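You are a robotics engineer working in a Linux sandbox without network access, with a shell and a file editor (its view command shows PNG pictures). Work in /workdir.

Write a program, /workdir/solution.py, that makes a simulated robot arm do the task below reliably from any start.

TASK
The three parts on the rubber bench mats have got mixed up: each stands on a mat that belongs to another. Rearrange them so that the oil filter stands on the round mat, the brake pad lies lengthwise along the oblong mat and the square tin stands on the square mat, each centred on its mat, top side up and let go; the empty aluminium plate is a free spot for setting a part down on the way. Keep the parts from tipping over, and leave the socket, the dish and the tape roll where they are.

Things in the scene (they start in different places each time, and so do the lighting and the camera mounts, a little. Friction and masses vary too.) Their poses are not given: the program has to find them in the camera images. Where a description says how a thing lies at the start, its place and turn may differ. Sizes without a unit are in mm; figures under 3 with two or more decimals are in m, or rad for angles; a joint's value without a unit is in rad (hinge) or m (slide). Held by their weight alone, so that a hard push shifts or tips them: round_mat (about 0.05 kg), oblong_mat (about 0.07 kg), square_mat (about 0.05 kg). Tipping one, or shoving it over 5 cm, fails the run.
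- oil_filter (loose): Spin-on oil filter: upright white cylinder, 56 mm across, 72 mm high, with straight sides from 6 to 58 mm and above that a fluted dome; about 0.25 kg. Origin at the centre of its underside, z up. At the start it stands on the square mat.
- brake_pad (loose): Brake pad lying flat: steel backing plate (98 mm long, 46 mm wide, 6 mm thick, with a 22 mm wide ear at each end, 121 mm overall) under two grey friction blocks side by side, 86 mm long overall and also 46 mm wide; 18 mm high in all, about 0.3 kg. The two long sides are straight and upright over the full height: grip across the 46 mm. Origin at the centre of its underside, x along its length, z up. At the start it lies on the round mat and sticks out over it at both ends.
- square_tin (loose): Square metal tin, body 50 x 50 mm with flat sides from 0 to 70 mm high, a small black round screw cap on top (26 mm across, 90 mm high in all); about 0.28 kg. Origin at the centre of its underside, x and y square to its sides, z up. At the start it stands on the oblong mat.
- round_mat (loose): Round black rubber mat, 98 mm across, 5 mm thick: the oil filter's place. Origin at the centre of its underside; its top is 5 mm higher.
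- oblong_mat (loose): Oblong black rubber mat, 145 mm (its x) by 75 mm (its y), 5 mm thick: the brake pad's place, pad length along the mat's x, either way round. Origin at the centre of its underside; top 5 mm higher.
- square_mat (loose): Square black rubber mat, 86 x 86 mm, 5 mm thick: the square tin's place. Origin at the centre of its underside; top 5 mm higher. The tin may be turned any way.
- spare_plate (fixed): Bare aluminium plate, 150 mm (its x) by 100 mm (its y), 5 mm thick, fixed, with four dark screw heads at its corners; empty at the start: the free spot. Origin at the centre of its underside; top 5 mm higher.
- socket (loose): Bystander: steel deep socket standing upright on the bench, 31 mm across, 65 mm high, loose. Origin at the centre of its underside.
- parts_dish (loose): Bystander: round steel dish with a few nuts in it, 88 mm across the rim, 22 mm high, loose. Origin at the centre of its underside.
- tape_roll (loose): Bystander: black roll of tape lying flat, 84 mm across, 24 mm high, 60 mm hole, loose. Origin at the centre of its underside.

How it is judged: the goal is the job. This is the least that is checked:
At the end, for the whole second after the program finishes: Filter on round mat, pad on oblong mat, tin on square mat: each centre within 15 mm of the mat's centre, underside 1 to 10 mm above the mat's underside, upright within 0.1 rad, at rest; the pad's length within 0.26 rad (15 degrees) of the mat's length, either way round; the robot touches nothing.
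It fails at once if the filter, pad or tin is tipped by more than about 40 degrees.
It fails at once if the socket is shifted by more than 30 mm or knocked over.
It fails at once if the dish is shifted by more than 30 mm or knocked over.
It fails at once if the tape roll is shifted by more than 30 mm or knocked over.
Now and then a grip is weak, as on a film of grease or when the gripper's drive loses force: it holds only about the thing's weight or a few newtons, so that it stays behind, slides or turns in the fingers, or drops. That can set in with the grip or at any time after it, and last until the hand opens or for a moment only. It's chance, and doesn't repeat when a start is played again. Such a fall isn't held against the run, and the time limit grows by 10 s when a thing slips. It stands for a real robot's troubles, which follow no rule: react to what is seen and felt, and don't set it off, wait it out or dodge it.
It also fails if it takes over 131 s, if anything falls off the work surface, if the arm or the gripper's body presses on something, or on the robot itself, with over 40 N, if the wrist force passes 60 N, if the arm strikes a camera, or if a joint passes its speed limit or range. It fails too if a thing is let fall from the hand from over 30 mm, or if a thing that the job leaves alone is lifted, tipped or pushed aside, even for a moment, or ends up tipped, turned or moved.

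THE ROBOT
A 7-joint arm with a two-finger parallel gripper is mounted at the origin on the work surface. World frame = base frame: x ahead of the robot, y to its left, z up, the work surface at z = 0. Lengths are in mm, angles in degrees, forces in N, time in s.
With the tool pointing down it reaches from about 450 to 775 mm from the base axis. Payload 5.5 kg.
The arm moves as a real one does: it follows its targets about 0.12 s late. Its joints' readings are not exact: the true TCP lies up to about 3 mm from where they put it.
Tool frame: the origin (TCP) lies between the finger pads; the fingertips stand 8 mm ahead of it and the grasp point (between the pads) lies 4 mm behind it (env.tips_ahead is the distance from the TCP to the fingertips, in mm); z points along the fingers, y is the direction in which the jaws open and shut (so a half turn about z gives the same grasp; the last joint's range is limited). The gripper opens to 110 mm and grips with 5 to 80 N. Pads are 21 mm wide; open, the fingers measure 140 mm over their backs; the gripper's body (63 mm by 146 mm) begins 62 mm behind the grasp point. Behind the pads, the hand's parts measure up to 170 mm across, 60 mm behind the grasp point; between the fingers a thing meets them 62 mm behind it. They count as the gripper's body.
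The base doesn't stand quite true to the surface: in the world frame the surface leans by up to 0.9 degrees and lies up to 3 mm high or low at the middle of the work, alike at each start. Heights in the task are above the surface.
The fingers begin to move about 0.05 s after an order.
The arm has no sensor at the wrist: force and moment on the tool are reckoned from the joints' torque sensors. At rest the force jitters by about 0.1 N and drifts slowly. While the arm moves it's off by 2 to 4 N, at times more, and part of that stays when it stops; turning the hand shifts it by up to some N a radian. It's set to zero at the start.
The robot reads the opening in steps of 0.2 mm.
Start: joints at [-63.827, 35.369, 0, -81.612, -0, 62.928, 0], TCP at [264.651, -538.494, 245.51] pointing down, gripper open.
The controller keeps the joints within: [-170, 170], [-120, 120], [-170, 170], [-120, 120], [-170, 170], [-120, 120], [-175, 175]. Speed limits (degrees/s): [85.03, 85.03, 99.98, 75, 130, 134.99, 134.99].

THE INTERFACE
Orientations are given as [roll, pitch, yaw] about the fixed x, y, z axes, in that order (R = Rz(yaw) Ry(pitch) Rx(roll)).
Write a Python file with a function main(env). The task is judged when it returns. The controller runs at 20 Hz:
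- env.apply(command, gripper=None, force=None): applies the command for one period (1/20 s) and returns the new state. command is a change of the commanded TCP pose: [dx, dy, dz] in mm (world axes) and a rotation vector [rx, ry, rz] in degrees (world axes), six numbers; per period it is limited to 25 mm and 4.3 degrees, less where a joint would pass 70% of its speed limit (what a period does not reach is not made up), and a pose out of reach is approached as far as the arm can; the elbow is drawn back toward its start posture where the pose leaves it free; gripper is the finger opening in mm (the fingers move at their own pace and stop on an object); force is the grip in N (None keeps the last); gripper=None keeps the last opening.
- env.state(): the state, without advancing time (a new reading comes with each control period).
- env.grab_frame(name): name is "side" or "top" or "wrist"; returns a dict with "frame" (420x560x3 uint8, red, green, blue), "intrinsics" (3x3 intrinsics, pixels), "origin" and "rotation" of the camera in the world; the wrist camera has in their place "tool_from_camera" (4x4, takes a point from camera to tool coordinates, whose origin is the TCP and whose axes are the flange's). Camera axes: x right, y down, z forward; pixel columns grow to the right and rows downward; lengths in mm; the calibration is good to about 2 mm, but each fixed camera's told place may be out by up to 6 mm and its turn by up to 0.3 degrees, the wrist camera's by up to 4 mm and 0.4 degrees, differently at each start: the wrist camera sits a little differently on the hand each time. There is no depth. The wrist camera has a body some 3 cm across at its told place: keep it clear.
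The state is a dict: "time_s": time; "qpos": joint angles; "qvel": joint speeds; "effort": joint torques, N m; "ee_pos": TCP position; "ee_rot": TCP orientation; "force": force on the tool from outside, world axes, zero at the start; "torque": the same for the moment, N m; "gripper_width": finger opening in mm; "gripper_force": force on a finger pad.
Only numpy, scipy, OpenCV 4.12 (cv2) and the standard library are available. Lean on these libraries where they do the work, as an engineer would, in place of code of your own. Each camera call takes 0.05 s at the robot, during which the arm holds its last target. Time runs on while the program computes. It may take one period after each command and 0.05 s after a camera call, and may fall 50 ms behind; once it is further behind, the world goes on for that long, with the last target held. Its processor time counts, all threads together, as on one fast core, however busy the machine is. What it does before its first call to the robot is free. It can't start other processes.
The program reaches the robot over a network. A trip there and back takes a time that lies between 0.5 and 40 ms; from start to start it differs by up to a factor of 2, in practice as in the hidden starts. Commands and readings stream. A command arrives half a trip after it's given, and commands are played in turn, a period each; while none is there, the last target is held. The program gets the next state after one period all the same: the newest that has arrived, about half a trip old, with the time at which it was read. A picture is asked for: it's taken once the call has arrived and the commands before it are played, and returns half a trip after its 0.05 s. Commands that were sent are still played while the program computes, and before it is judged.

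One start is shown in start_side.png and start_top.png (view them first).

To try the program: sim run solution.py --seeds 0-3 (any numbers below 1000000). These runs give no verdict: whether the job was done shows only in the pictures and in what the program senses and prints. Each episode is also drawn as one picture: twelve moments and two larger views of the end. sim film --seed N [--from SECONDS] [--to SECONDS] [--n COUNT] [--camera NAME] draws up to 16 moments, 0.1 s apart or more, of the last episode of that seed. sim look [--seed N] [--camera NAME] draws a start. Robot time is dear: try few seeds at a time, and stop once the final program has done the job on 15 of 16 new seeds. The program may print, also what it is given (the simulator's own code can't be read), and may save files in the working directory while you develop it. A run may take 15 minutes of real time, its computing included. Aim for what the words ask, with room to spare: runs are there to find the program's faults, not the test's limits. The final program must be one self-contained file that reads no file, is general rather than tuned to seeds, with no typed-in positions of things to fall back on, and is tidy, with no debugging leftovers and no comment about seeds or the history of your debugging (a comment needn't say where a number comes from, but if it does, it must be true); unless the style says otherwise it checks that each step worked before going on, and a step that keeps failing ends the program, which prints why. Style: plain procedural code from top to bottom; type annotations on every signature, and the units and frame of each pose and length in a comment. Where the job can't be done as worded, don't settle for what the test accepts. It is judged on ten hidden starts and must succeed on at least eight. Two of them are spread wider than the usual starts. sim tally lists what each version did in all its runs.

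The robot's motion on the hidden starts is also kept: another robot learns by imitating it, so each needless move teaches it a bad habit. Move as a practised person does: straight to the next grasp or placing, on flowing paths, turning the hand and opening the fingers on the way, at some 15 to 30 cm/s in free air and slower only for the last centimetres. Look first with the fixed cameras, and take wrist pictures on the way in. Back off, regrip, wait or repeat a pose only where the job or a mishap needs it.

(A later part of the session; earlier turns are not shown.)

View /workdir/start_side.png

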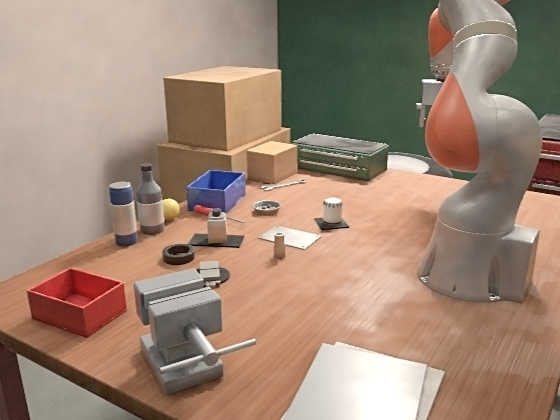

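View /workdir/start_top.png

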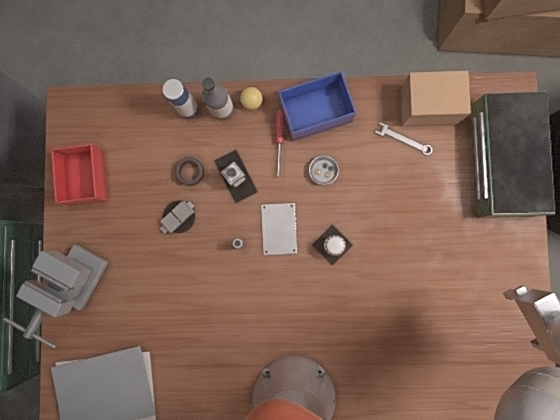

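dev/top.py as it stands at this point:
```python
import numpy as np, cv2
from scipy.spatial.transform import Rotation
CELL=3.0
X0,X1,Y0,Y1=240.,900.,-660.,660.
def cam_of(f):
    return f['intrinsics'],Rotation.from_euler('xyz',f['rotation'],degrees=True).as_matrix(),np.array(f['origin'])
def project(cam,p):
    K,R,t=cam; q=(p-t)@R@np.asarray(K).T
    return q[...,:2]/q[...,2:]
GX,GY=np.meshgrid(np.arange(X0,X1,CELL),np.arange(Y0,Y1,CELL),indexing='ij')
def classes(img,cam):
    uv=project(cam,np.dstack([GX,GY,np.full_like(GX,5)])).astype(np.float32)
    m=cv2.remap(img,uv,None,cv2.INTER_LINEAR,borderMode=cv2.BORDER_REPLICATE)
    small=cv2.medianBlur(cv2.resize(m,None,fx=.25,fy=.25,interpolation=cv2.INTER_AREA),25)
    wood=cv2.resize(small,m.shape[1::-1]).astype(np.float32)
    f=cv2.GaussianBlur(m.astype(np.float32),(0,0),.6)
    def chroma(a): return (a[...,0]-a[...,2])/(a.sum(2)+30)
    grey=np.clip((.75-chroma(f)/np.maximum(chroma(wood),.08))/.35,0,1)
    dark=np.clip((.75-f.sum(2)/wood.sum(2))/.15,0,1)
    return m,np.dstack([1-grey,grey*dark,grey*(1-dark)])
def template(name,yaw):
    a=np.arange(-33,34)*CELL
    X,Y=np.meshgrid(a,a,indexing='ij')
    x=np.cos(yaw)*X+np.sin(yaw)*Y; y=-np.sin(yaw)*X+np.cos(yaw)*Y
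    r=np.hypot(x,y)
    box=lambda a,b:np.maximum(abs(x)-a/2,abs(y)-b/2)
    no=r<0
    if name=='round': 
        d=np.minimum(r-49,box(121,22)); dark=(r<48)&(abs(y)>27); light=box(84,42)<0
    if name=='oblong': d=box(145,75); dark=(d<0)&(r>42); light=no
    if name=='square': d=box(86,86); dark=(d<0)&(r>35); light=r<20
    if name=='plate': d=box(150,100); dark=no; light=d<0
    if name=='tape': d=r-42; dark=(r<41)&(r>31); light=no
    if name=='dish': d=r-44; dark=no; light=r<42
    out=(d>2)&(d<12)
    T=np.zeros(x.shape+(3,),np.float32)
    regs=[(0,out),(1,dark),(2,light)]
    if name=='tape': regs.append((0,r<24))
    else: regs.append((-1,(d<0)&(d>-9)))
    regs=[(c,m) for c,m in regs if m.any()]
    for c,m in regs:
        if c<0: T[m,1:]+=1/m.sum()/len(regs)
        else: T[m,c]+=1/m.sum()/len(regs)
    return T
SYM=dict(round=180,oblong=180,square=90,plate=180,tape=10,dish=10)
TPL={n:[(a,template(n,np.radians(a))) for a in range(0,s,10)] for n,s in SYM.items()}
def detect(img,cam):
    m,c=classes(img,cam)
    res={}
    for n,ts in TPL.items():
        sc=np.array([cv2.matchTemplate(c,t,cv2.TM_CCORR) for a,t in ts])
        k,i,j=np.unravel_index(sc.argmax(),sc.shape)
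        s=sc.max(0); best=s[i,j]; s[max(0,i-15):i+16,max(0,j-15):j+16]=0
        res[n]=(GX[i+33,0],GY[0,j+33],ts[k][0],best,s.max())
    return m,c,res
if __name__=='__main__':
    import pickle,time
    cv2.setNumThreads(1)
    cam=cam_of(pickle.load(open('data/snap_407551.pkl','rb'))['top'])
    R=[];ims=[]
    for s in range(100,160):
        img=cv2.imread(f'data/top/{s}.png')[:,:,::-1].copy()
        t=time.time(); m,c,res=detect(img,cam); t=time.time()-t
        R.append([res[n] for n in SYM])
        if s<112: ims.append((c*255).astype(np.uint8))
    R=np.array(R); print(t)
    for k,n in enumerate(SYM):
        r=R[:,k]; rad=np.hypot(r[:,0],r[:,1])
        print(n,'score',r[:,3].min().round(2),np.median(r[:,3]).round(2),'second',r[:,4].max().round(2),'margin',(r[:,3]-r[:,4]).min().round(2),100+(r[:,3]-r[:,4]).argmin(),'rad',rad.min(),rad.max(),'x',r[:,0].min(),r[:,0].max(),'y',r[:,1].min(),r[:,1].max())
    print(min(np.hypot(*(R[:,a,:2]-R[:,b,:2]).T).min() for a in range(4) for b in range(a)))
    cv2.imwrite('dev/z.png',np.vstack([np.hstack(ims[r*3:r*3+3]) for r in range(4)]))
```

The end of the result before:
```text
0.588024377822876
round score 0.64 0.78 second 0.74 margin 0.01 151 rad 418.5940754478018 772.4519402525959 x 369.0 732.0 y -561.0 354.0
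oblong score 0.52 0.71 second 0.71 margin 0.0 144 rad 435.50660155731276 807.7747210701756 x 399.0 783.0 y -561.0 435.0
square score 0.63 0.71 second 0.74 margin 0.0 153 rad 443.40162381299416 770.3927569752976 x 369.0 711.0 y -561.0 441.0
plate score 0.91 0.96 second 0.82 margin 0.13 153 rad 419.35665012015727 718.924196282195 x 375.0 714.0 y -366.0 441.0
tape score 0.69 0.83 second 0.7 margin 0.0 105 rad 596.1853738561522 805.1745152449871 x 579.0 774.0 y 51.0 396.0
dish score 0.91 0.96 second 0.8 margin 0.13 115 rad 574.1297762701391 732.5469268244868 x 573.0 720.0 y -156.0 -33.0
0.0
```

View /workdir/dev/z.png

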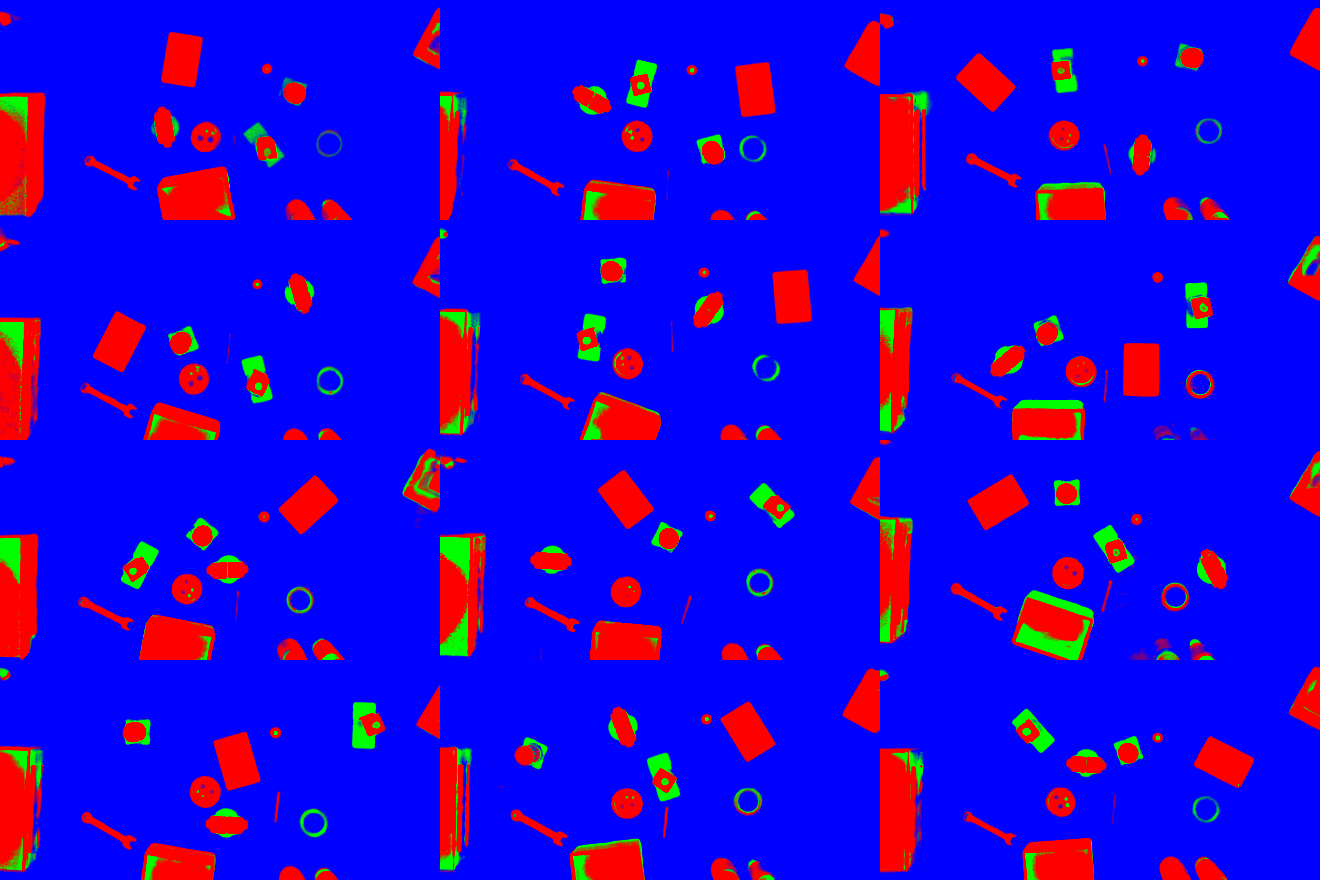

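```bash
cd /workdir; python3 - <<'E'
import re
s=open('dev/top.py').read()
a=s.index("    def chroma(a)"); b=s.index("def template")
s=s[:a]+'''    def tint(a): return (a[...,:2]-a[...,1:])/(a.sum(2,keepdims=True)+30)
    tw=tint(wood)
    off=np.linalg.norm(tint(f)-tw,axis=2)/np.maximum(np.linalg.norm(tw,axis=2),.06)
    rel=f.sum(2)/wood.sum(2)
    dark=np.clip((.70-rel)/.12,0,1)
    foreign=np.clip((off+np.clip(.65-rel,0,1)*1.5-.25)/.2,0,1)
    return m,np.dstack([1-foreign,foreign*dark,foreign*(1-dark)])
'''+s[b:]
s=s.replace("X0,X1,Y0,Y1=240.,900.,-660.,660.","X0,X1,Y0,Y1=210.,900.,-630.,630.")
open('dev/top.py','w').write(s)
E
python3 dev/top.py
```

View /workdir/dev/z.png

```text
0.6406295299530029
round score 0.84 0.93 second 0.81 margin 0.09 117 rad 413.26020858534156 729.2221883623673 x 366.0 729.0 y -327.0 354.0
oblong score 0.77 0.9 second 0.74 margin 0.15 138 rad 425.97887271553736 750.1799784051824 x 399.0 720.0 y -393.0 432.0
square score 0.81 0.9 second 0.78 margin 0.05 144 rad 408.5400837127246 716.6986814554635 x 393.0 696.0 y -384.0 441.0
plate score 0.88 0.95 second 0.8 margin 0.13 153 rad 419.35665012015727 718.924196282195 x 375.0 714.0 y -366.0 441.0
tape score 0.67 0.91 second 0.7 margin 0.0 122 rad 590.4743855579173 800.0781211856752 x 579.0 774.0 y 54.0 396.0
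dish score 0.9 0.96 second 0.81 margin 0.11 117 rad 574.1297762701391 732.5469268244868 x 573.0 720.0 y -156.0 -33.0
130.80137613954986
```

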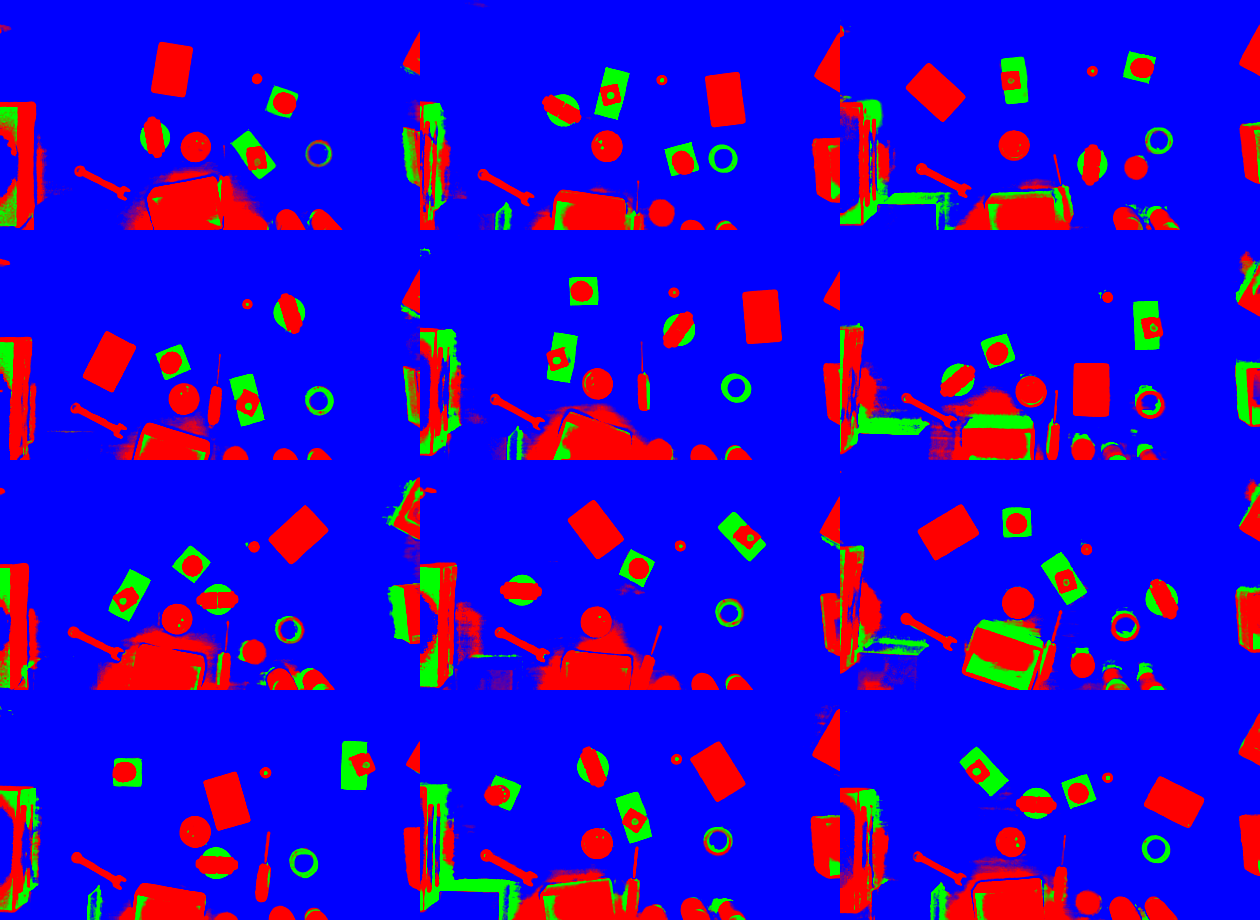

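```bash
cd /workdir; cat dev/top.py | sed '/^if __name__/,$d' > dev/hover.py; cat >> dev/hover.py <<'E'
import pickle
def main(env):
    log=[];pics=[]
    top=env.grab_frame('top'); side=env.grab_frame('side')
    def pic(tag):
        a=env.state(); f=env.grab_frame('wrist'); b=env.state(); pics.append((tag,a,f,b))
    pic('start')
    _,_,res=detect(top['frame'],cam_of(top)); print(res)
    s=env.state(); cur=np.r_[s['ee_pos'],s['ee_rot'][2]]
    def go(t,T,shots=(),g=None,tag=''):
        nonlocal cur
        a=cur.copy(); n=int(T*20)
        for i in range(1,n+1):
            u=i/n; u=u*u*(3-2*u); p=a+(np.array(t)-a)*u; d=p-cur; cur=p
            st=env.apply([*d[:3],0,0,d[3]],gripper=g); log.append((cur.copy(),st))
            if i in shots: pic(tag)
    for n in sorted(['round','oblong','square'],key=lambda n:res[n][1]):
        x,y=res[n][:2]; yaw=180+np.degrees(np.arctan2(y,x))
        go([x,y,200,yaw],max(1.5,np.hypot(x-cur[0],y-cur[1])/170),g=80)
        go(cur,.4); pic(n+' high')
        go([x,y,125,yaw],.8,(6,12),tag=n+' moving')
        go(cur,.4); pic(n+' low')
    pickle.dump((top,side,res,log,pics),open('/workdir/data/hover_%d.pkl'%top['origin'][0],'wb'))
E
sim run dev/hover.py --seeds 0-1; ls data
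```

```text
seed 0: ran (14.42 s, 0.74 s of it while the program computed)
  peaks (forces smoothed over 0.04 s; joint_speed as a share of its limit): {'wrist_N': 2.03, 'joint_speed': 0.26}
  printed:
    {'round': (np.float64(609.0), np.float64(156.0), 120, np.float32(0.9127182), np.float32(0.7570958)), 'oblong': (np.float64(444.0), np.float64(387.0), 20, np.float32(0.8293081), np.float32(0.60292697)), 'square': (np.float64(606.0), np.float64(-336.0), 50, np.float32(0.880911), np.float32(0.77057517)), 'plate': (np.float64(462.0), np.float64(66.0), 160, np.float32(0.95092326), np.float32(0.754356)), 'tape': (np.float64(735.0), np.float64(270.0), 0, np.float32(0.96516085), np.float32(0.7049708)), 'dish': (np.float64(654.0), np.float64(-93.0), 0, np.float32(0.9763043), np.float32(0.7979653))}
seed 1: ran (14.64 s, 0.76 s of it while the program computed)
  peaks (forces smoothed over 0.04 s; joint_speed as a share of its limit): {'wrist_N': 2.05, 'joint_speed': 0.47}
  printed:
    {'round': (np.float64(411.0), np.float64(324.0), 80, np.float32(0.9202338), np.float32(0.73997146)), 'oblong': (np.float64(504.0), np.float64(-18.0), 170, np.float32(0.91213995), np.float32(0.5863556)), 'square': (np.float64(666.0), np.float64(54.0), 0, np.float32(0.8654022), np.float32(0.7686913)), 'plate': (np.float64(528.0), np.float64(-213.0), 160, np.float32(0.930498), np.float32(0.7454805)), 'tape': (np.float64(648.0), np.float64(264.0), 0, np.float32(0.9851196), np.float32(0.69460297)), 'dish': (np.float64(672.0), np.float64(-63.0), 0, np.float32(0.92748094), np.float32(0.78424937))}
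seed 0 drawn, picture: /workdir/pics/film_4_0.png
seed 1 drawn, picture: /workdir/pics/film_4_1.png
2 run
hover_407.pkl
hover_424.pkl
snap_407551.pkl
snap_424969.pkl
top
```

```bash
cd /workdir; python3 - <<'E'
import pickle,cv2,numpy as np
np.set_printoptions(precision=2,suppress=True,linewidth=150)
for k,f in enumerate(['424','407']):
    top,side,res,log,pics=pickle.load(open(f'data/hover_{f}.pkl','rb'))
    ims=[p[2]['frame'][:,:,::-1] for p in pics]
    sel=[1,2,4,5,6,8,9,10,12]
    cv2.imwrite(f'dev/m{k}.png',np.vstack([np.hstack([ims[i] for i in sel[r*3:r*3+3]]) for r in range(3)]))
    for t,a,_,b in pics: print(t,a['time_s'],b['time_s'],a['ee_pos'],b['ee_pos'])
for c,s in log[30:110]: print(round(s['time_s'],3),c,s['ee_pos']-c[:3],s['ee_rot'],s['force'],s['gripper_width'])
print([s['gripper_width'] for c,s in log[:20]])
cv2.imwrite('dev/z.png',cv2.resize(ims[0][230:400],None,fx=3,fy=3,interpolation=cv2.INTER_CUBIC))
E
```

View /workdir/dev/m0.png

View /workdir/dev/m1.png

View /workdir/dev/z.png

```text
start 0.1083 0.1583 [ 264.65 -538.5   245.51] [ 264.65 -538.49  245.51]
square high 3.6 3.65 [ 606.01 -336.01  200.  ] [ 606. -336.  200.]
square moving 3.95 4.0 [ 606.12 -336.07  188.27] [ 606.09 -336.05  183.01]
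square moving 4.3 4.3583 [ 606.05 -336.03  149.78] [ 605.97 -335.98  142.81]
square low 4.9583 5.0083 [ 606.   -336.    125.01] [ 606.   -335.99  125.  ]
round high 8.2583 8.3083 [608.99 156.   199.99] [609. 156. 200.]
round moving 8.6083 8.6583 [609.13 156.04 188.24] [609.09 156.02 183.  ]
round moving 8.9583 9.0167 [609.06 156.01 149.78] [608.96 156.   142.82]
round low 9.6167 9.6667 [609.   156.   125.01] [609.   155.99 125.  ]
oblong high 11.7167 11.7667 [444. 387. 200.] [444. 387. 200.]
oblong moving 12.0667 12.1167 [444.1  387.09 188.22] [444.07 387.07 182.99]
oblong moving 12.4167 12.475 [444.04 387.04 149.76] [443.99 387.   142.89]
oblong low 13.075 13.125 [443.99 386.99 125.  ] [444. 387. 125.]
start 0.1083 0.1583 [ 264.65 -538.5   245.51] [ 264.65 -538.49  245.51]
oblong high 4.6667 4.7167 [503.99 -18.   200.  ] [503.99 -18.01 200.  ]
oblong moving 5.0167 5.0667 [504.14 -18.   188.19] [504.1  -18.02 182.96]
oblong moving 5.3667 5.425 [504.13 -18.   149.8 ] [503.98 -17.99 142.85]
oblong low 6.025 6.075 [503.99 -17.99 125.01] [504. -18. 125.]
square high 7.975 8.025 [666.    54.01 199.99] [666.    54.01 200.  ]
square moving 8.325 8.375 [666.13  54.01 188.25] [666.09  54.01 183.  ]
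square moving 8.675 8.7333 [666.05  54.   149.78] [665.96  54.   142.81]
square low 9.3333 9.3833 [665.99  54.01 125.  ] [665.99  54.01 125.  ]
round high 11.9333 11.9833 [410.99 324.   200.  ] [411. 324. 200.]
round moving 12.2833 12.3333 [411.11 324.09 188.2 ] [411.07 324.07 182.98]
round moving 12.6333 12.6917 [411.05 324.05 149.77] [410.98 323.99 142.85]
round low 13.2917 13.3417 [410.99 324.   125.  ] [411.   323.99 125.  ]
2.467 [ 370.96 -307.32  225.3   143.61] [-10.96 -24.51   2.15] [180.     0.09 140.7 ] [ 0.83  0.83 -0.45] 80.102
2.517 [ 376.3  -295.71  224.28  144.99] [-11.02 -24.68   2.16] [180.     0.09 142.06] [1.41 1.74 0.31] 80.102
2.567 [ 381.65 -284.07  223.26  146.37] [-11.06 -24.79   2.17] [180.     0.09 143.43] [ 2.25  1.55 -0.43] 80.102
2.617 [ 387.01 -272.42  222.25  147.76] [-11.09 -24.85   2.18] [180.     0.09 144.81] [ 2.79  2.36 -0.4 ] 80.102
2.667 [ 392.36 -260.78  221.23  149.14] [-11.1  -24.86   2.17] [180.     0.09 146.19] [ 1.22  1.71 -0.35] 80.102
2.717 [ 397.7  -249.17  220.21  150.52] [-11.09 -24.85   2.17] [180.     0.09 147.57] [ 1.77  3.24 -1.05] 80.102
2.767 [ 403.01 -237.61  219.2   151.89] [-11.07 -24.79   2.16] [180.     0.09 148.95] [1.22 2.69 0.39] 80.102
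2.817 [ 408.3  -226.12  218.2   153.25] [-11.01 -24.68   2.16] [-180.      0.09  150.33] [ 1.94  2.5  -0.54] 80.102
2.867 [ 413.53 -214.73  217.2   154.6 ] [-10.94 -24.53   2.14] [180.     0.09 151.7 ] [1.87 2.64 0.67] 80.102
2.917 [ 418.72 -203.45  216.22  155.94] [-10.87 -24.33   2.12] [-180.      0.09  153.06] [ 1.46  2.16 -1.29] 80.102
2.967 [ 423.84 -192.31  215.24  157.26] [-10.71 -24.1    2.12] [-180.      0.1   154.42] [1.71 3.16 0.7 ] 80.102
3.017 [ 428.9  -181.32  214.28  158.57] [-10.61 -23.81   2.08] [-180.      0.09  155.76] [2.9  3.36 1.24] 80.102
3.067 [ 433.87 -170.51  213.34  159.85] [-10.48 -23.47   2.05] [-180.      0.09  157.08] [1.31 3.84 0.65] 80.102
3.117 [ 438.75 -159.9   212.41  161.11] [-10.32 -23.1    2.01] [-180.      0.09  158.38] [ 3.45  3.86 -0.1 ] 80.102
3.167 [ 443.53 -149.5   211.5   162.35] [-10.13 -22.67   1.98] [-180.      0.09  159.67] [ 1.93  3.09 -0.23] 80.102
3.217 [ 448.2  -139.35  210.61  163.55] [ -9.93 -22.21   1.94] [-180.      0.09  160.93] [2.5  4.34 0.39] 80.102
3.267 [ 452.75 -129.45  209.74  164.73] [ -9.7  -21.69   1.89] [-180.      0.09  162.17] [1.08 3.43 0.63] 80.102
3.317 [ 457.17 -119.83  208.9   165.87] [ -9.46 -21.13   1.85] [-180.      0.09  163.37] [1.53 4.35 0.78] 80.102
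3.367 [ 461.46 -110.52  208.09  166.97] [ -9.2  -20.53   1.79] [-180.      0.09  164.55] [1.84 5.58 0.52] 80.102
3.417 [ 465.59 -101.52  207.3   168.04] [ -8.92 -19.88   1.74] [-180.      0.09  165.7 ] [ 2.62  5.22 -0.06] 80.102
3.467 [469.57 -92.87 206.55 169.07] [ -8.62 -19.19   1.68] [-180.      0.09  166.8 ] [2.9  4.16 0.15] 80.102
3.517 [473.38 -84.58 205.82 170.05] [ -8.28 -18.45   1.61] [-180.      0.09  167.88] [ 3.12  6.07 -0.42] 80.102
3.567 [477.02 -76.68 205.13 170.99] [ -7.94 -17.67   1.55] [180.     0.09 168.91] [2.45 4.31 0.03] 80.102
3.617 [480.46 -69.18 204.48 171.88] [ -7.57 -16.84   1.48] [180.     0.09 169.89] [ 2.8   3.95 -0.86] 80.102
3.667 [483.72 -62.11 203.86 172.72] [ -7.18 -15.96   1.4 ] [180.     0.09 170.84] [2.06 4.92 0.57] 80.102
3.717 [486.76 -55.48 203.28 173.51] [ -6.78 -15.05   1.32] [180.     0.09 171.73] [ 2.19  5.19 -0.74] 80.102
3.767 [489.6  -49.32 202.74 174.24] [ -6.35 -14.08   1.24] [180.     0.09 172.57] [ 1.55  6.96 -1.63] 80.102
3.817 [492.2  -43.65 202.24 174.91] [ -5.9  -13.07   1.15] [180.     0.09 173.37] [ 2.38  6.28 -1.22] 80.102
3.867 [494.58 -38.49 201.79 175.52] [ -5.44 -12.02   1.06] [180.     0.09 174.1 ] [1.79 5.23 0.26] 80.102
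3.917 [496.71 -33.86 201.39 176.07] [ -4.96 -10.96   0.96] [180.     0.09 174.78] [2.67 5.34 0.42] 80.102
3.967 [498.59 -29.77 201.03 176.56] [-4.44 -9.78  0.85] [180.     0.09 175.4 ] [ 2.18  5.2  -0.12] 80.102
4.017 [500.2  -26.26 200.72 176.97] [-3.92 -8.59  0.75] [180.     0.09 175.96] [ 1.69  5.87 -0.1 ] 80.102
4.067 [501.54 -23.34 200.47 177.32] [-3.36 -7.36  0.64] [179.99   0.09 176.44] [ 2.55  6.66 -0.89] 80.102
4.117 [502.6  -21.04 200.27 177.59] [-2.79 -6.09  0.53] [179.99   0.09 176.87] [ 3.18  5.46 -0.64] 80.102
4.167 [503.37 -19.36 200.12 177.79] [-2.2  -4.77  0.41] [180.     0.09 177.23] [ 2.06  5.83 -0.18] 80.102
4.217 [503.84 -18.34 200.03 177.91] [-1.58 -3.42  0.3 ] [180.     0.09 177.51] [ 1.83  4.84 -1.12] 80.102
4.267 [504.   -18.   200.   177.95] [-0.95 -2.01  0.17] [180.     0.09 177.71] [ 1.93  5.53 -0.18] 80.102
4.317 [504.   -18.   200.   177.95] [-0.44 -0.92  0.08] [180.     0.09 177.84] [ 1.89  5.87 -0.1 ] 80.102
4.367 [504.   -18.   200.   177.95] [-0.18 -0.36  0.02] [180.     0.09 177.91] [ 0.86  5.77 -0.66] 80.102
4.417 [504.   -18.   200.   177.95] [-0.07 -0.13  0.  ] [180.     0.09 177.94] [ 0.84  5.4  -0.82] 80.102
4.467 [504.   -18.   200.   177.95] [-0.04 -0.04 -0.  ] [180.     0.09 177.95] [ 0.69  5.28 -1.06] 80.102
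4.517 [504.   -18.   200.   177.95] [-0.02 -0.02  0.  ] [180.     0.09 177.95] [ 0.87  5.05 -0.99] 80.102
4.567 [504.   -18.   200.   177.95] [-0.02 -0.01 -0.  ] [180.     0.09 177.95] [ 0.76  5.18 -1.11] 80.102
4.617 [504.   -18.   200.   177.95] [-0.01  0.   -0.  ] [-180.      0.09  177.95] [ 0.74  5.   -1.05] 80.102
4.667 [504.   -18.   200.   177.95] [-0.01 -0.   -0.  ] [180.     0.09 177.95] [ 0.63  4.98 -0.96] 80.102
4.767 [504.   -18.   199.16 177.95] [0.   0.   0.82] [-180.      0.09  177.95] [ 0.68  5.46 -0.65] 80.102
4.817 [504.   -18.   196.78 177.95] [0.02 0.01 2.87] [-180.      0.1   177.96] [1.23 5.33 0.12] 80.102
4.867 [504.   -18.   193.08 177.95] [ 0.07 -0.    5.42] [180.     0.11 177.95] [1.78 4.71 1.4 ] 80.102
4.917 [504.   -18.   188.28 177.95] [ 0.11 -0.    7.93] [180.     0.11 177.95] [1.31 4.73 1.18] 80.102
4.967 [504.   -18.   182.6  177.95] [ 0.13  0.   10.13] [180.     0.11 177.95] [2.36 4.05 0.94] 80.102
5.017 [504.   -18.   176.27 177.95] [ 0.14 -0.   11.92] [180.     0.11 177.95] [3.04 5.39 2.5 ] 80.102
5.117 [504.   -18.   169.49 177.95] [-0.05  0.01  9.51] [180.     0.08 177.95] [2.57 6.3  2.16] 80.102
5.167 [504.   -18.   162.5  177.95] [ 0.07  0.01 12.38] [180.     0.1  177.95] [2.48 6.63 3.3 ] 80.102
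5.217 [504.   -18.   155.51 177.95] [ 0.14  0.   13.87] [180.     0.11 177.95] [3.   6.6  1.74] 80.102
5.267 [504.   -18.   148.73 177.95] [ 0.11 -0.   14.27] [180.     0.1  177.95] [2.12 6.44 0.65] 80.102
5.317 [504.   -18.   142.4  177.95] [ 0.09 -0.01 13.95] [180.     0.1  177.95] [2.64 6.31 1.46] 80.102
5.367 [504.   -18.   136.72 177.95] [ 0.13 -0.   13.08] [180.     0.1  177.95] [2.2  5.58 1.16] 80.102
5.475 [504.   -18.   131.92 177.95] [-0.14  0.01  7.26] [180.     0.06 177.95] [1.72 4.92 0.18] 80.102
5.525 [504.   -18.   128.22 177.95] [-0.02  0.02  7.77] [180.     0.08 177.96] [2.6  5.59 1.25] 80.102
5.575 [504.   -18.   125.84 177.95] [0.02 0.01 6.6 ] [180.     0.09 177.95] [2.15 4.94 0.6 ] 80.102
5.625 [504.   -18.   125.   177.95] [-0.03  0.    4.23] [180.     0.08 177.95] [ 0.67  5.3  -0.32] 80.102
5.675 [504.   -18.   125.   177.95] [-0.08  0.01  2.  ] [180.     0.08 177.95] [ 1.53  5.98 -0.38] 80.102
5.725 [504.   -18.   125.   177.95] [-0.11  0.02  0.81] [180.     0.07 177.96] [1.53 5.32 0.35] 80.102
5.775 [504.   -18.   125.   177.95] [-0.07  0.02  0.32] [180.     0.08 177.95] [1.59 5.17 0.94] 80.102
5.825 [504.   -18.   125.   177.95] [-0.05  0.    0.11] [180.     0.08 177.95] [1.85 4.56 1.1 ] 80.102
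5.875 [504.   -18.   125.   177.95] [-0.03  0.    0.05] [180.     0.09 177.95] [1.54 4.69 0.93] 80.102
5.925 [504.   -18.   125.   177.95] [-0.02  0.    0.01] [-180.      0.09  177.95] [1.48 4.99 0.99] 80.102
5.975 [504.   -18.   125.   177.95] [-0.01  0.    0.01] [180.     0.09 177.95] [1.36 5.04 1.06] 80.102
6.025 [504.   -18.   125.   177.95] [-0.01  0.01  0.01] [180.     0.09 177.96] [1.34 4.9  0.9 ] 80.102
6.125 [504.53 -17.77 125.24 177.98] [-0.53 -0.22 -0.24] [-180.      0.09  177.96] [1.31 4.9  0.97] 80.102
6.175 [506.06 -17.08 125.96 178.04] [-1.87 -0.82 -0.86] [-180.      0.08  177.96] [0.46 4.67 0.76] 80.102
6.225 [508.54 -15.98 127.1  178.14] [-3.61 -1.61 -1.67] [-180.      0.08  177.99] [0.1  5.02 0.31] 80.102
6.275 [511.87 -14.5  128.64 178.28] [-5.44 -2.43 -2.51] [-180.      0.08  178.05] [-0.3   4.79 -0.6 ] 80.102
6.325 [516.   -12.67 130.56 178.45] [-7.2  -3.22 -3.33] [-180.      0.07  178.15] [-0.17  5.64 -0.67] 80.102
6.375 [520.85 -10.51 132.8  178.65] [-8.84 -3.97 -4.09] [-180.      0.08  178.28] [-0.11  4.39 -0.99] 80.102
6.425 [526.34  -8.07 135.34 178.88] [-10.34  -4.65  -4.8 ] [-180.      0.08  178.45] [ 0.98  6.   -0.67] 80.102
6.475 [532.42  -5.37 138.16 179.13] [-11.7   -5.27  -5.44] [-180.      0.08  178.64] [ 3.04  4.67 -1.5 ] 80.102
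6.525 [538.99  -2.45 141.2  179.4 ] [-12.88  -5.81  -6.  ] [-180.      0.08  178.86] [ 2.13  4.59 -0.34] 80.102
6.575 [546.     0.67 144.44 179.69] [-13.94  -6.29  -6.51] [-180.      0.08  179.11] [ 2.06  5.91 -1.16] 80.102
6.625 [553.37   3.94 147.86 179.99] [-14.83  -6.71  -6.93] [-180.      0.08  179.37] [2.04 4.84 0.69] 80.102
[110.594, 101.398, 88.088, 82.76400000000001, 81.07000000000001, 80.344, 80.102, 80.102, 80.102, 80.102, 80.102, 80.102, 80.102, 80.102, 80.102, 80.102, 80.102, 80.102, 80.102, 80.102]
```

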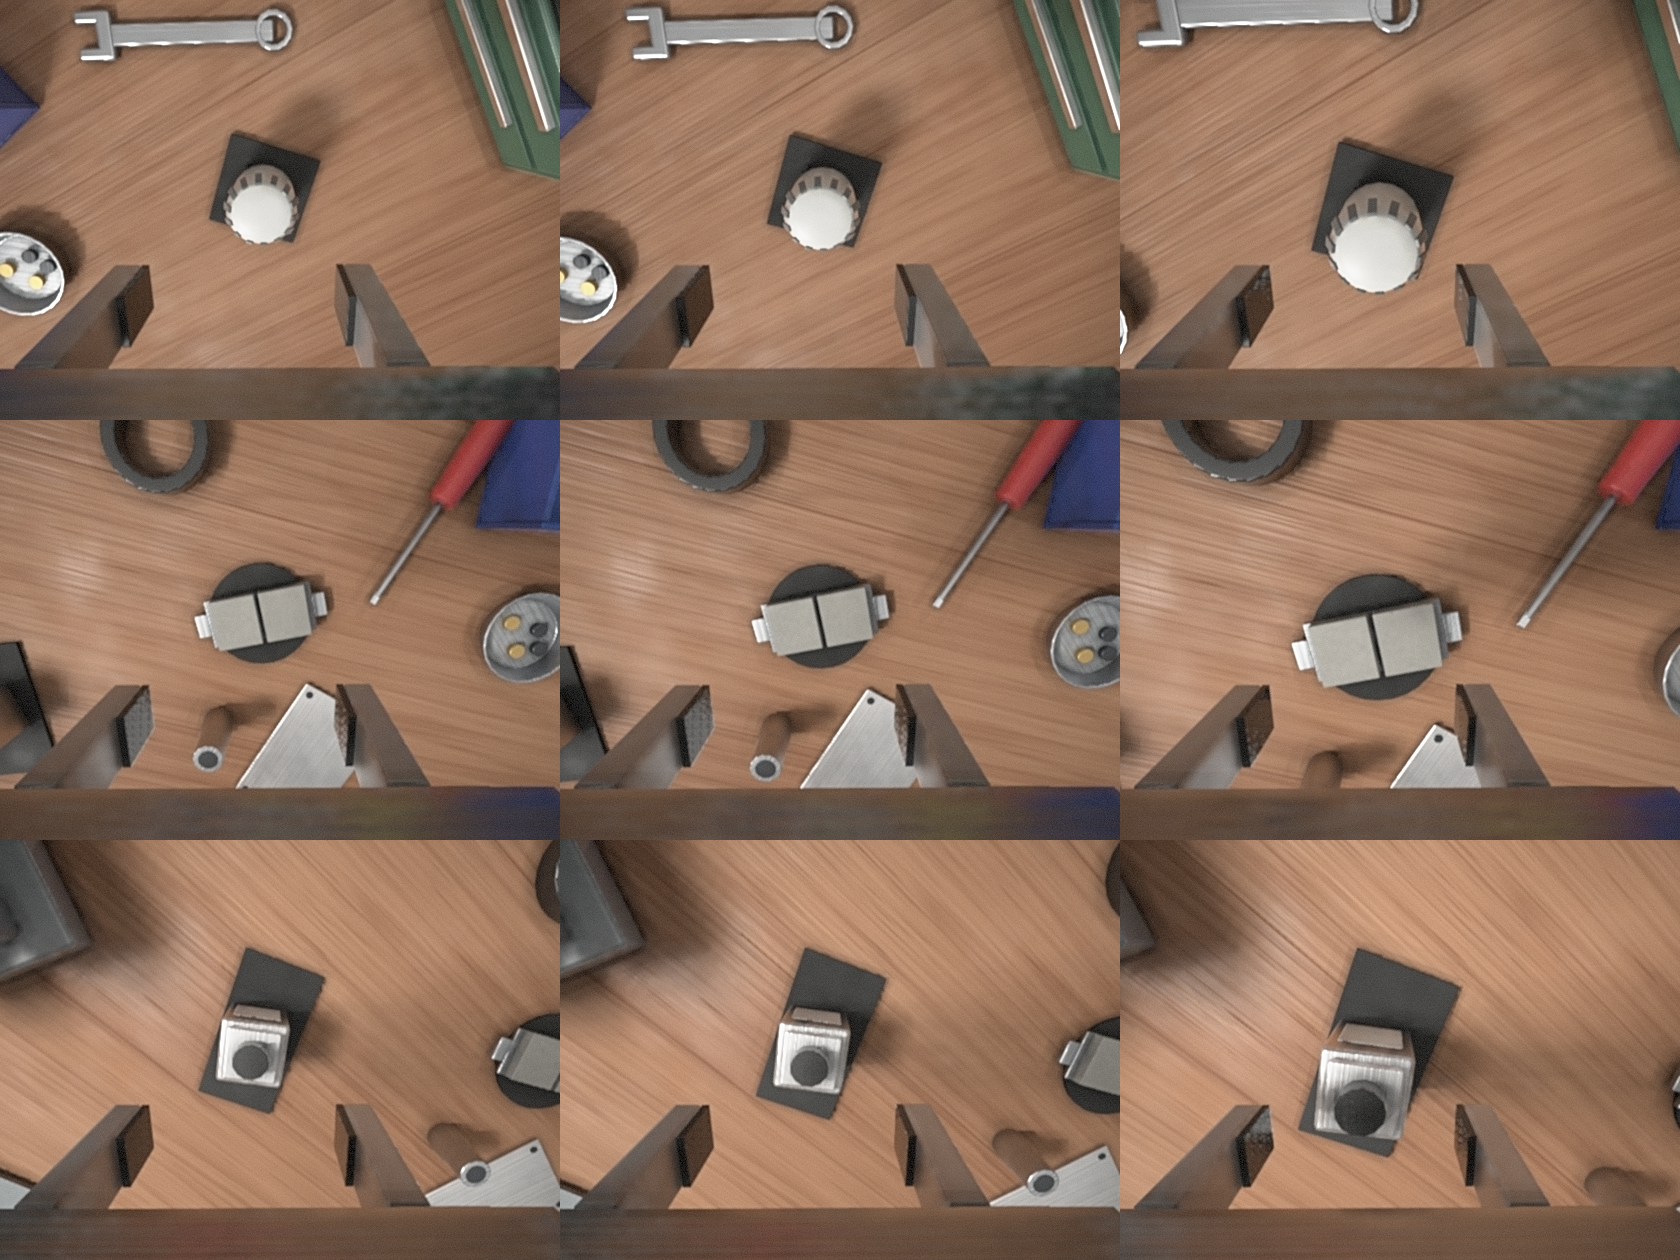

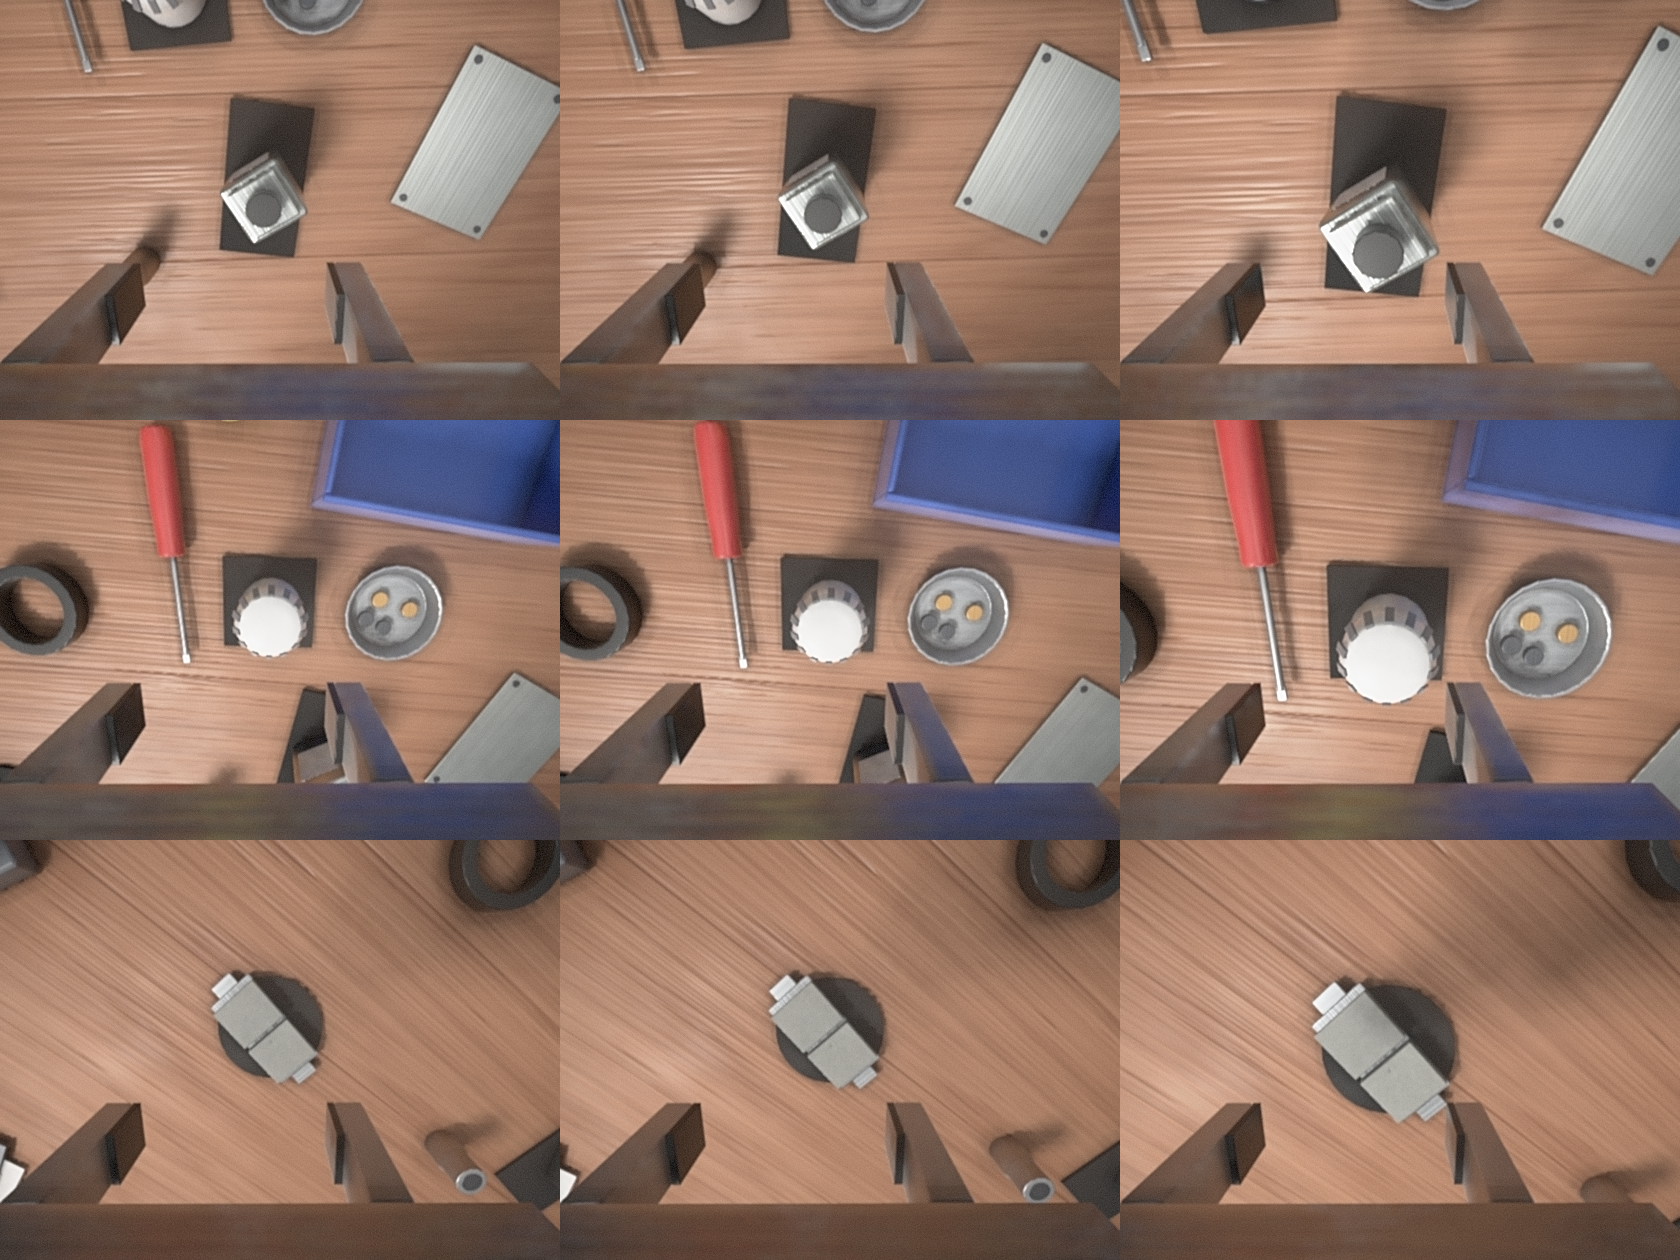

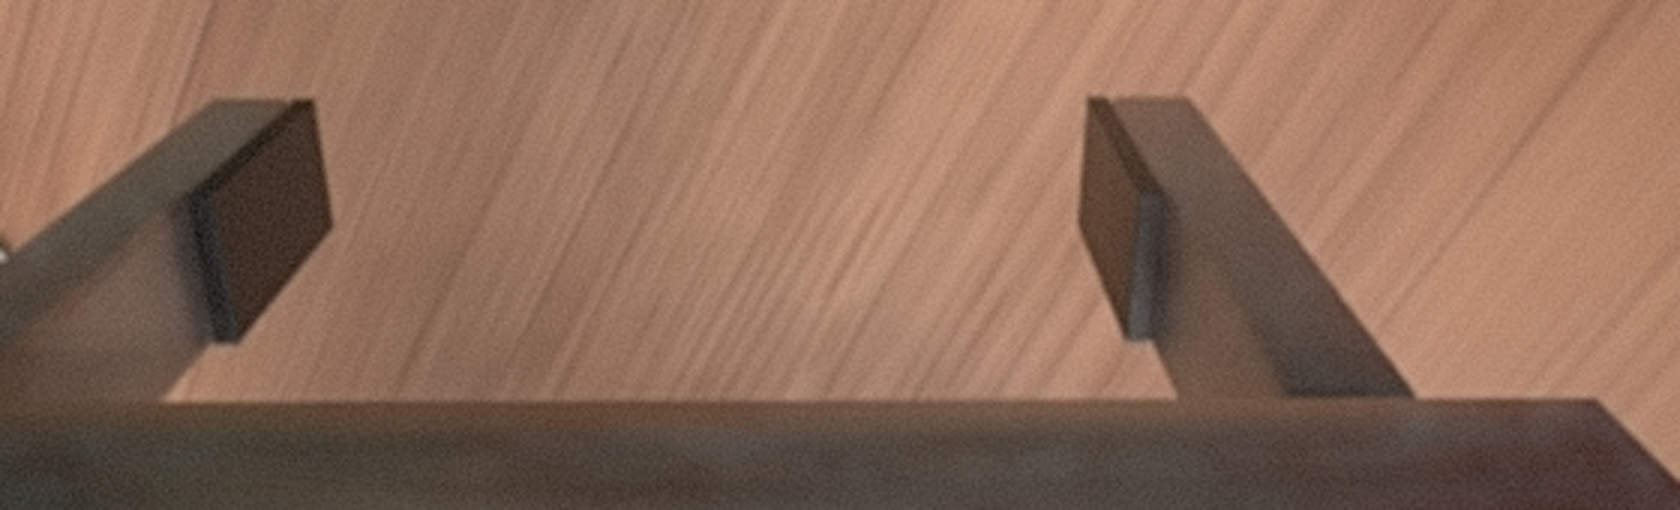

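```bash
cd /workdir; python3 - <<'E'
import pickle,cv2,numpy as np
rows=[]
for k,f in enumerate(['424','407']):
    top,side,res,log,pics=pickle.load(open(f'data/hover_{f}.pkl','rb'))
    rows.append(np.hstack([cv2.resize(pics[i][2]['frame'][130:320,165:355,::-1],None,fx=3.3,fy=3.3,interpolation=cv2.INTER_CUBIC) for i in (4,8,12)]))
cv2.imwrite('dev/z.png',np.vstack(rows))
E
```

View /workdir/dev/z.png

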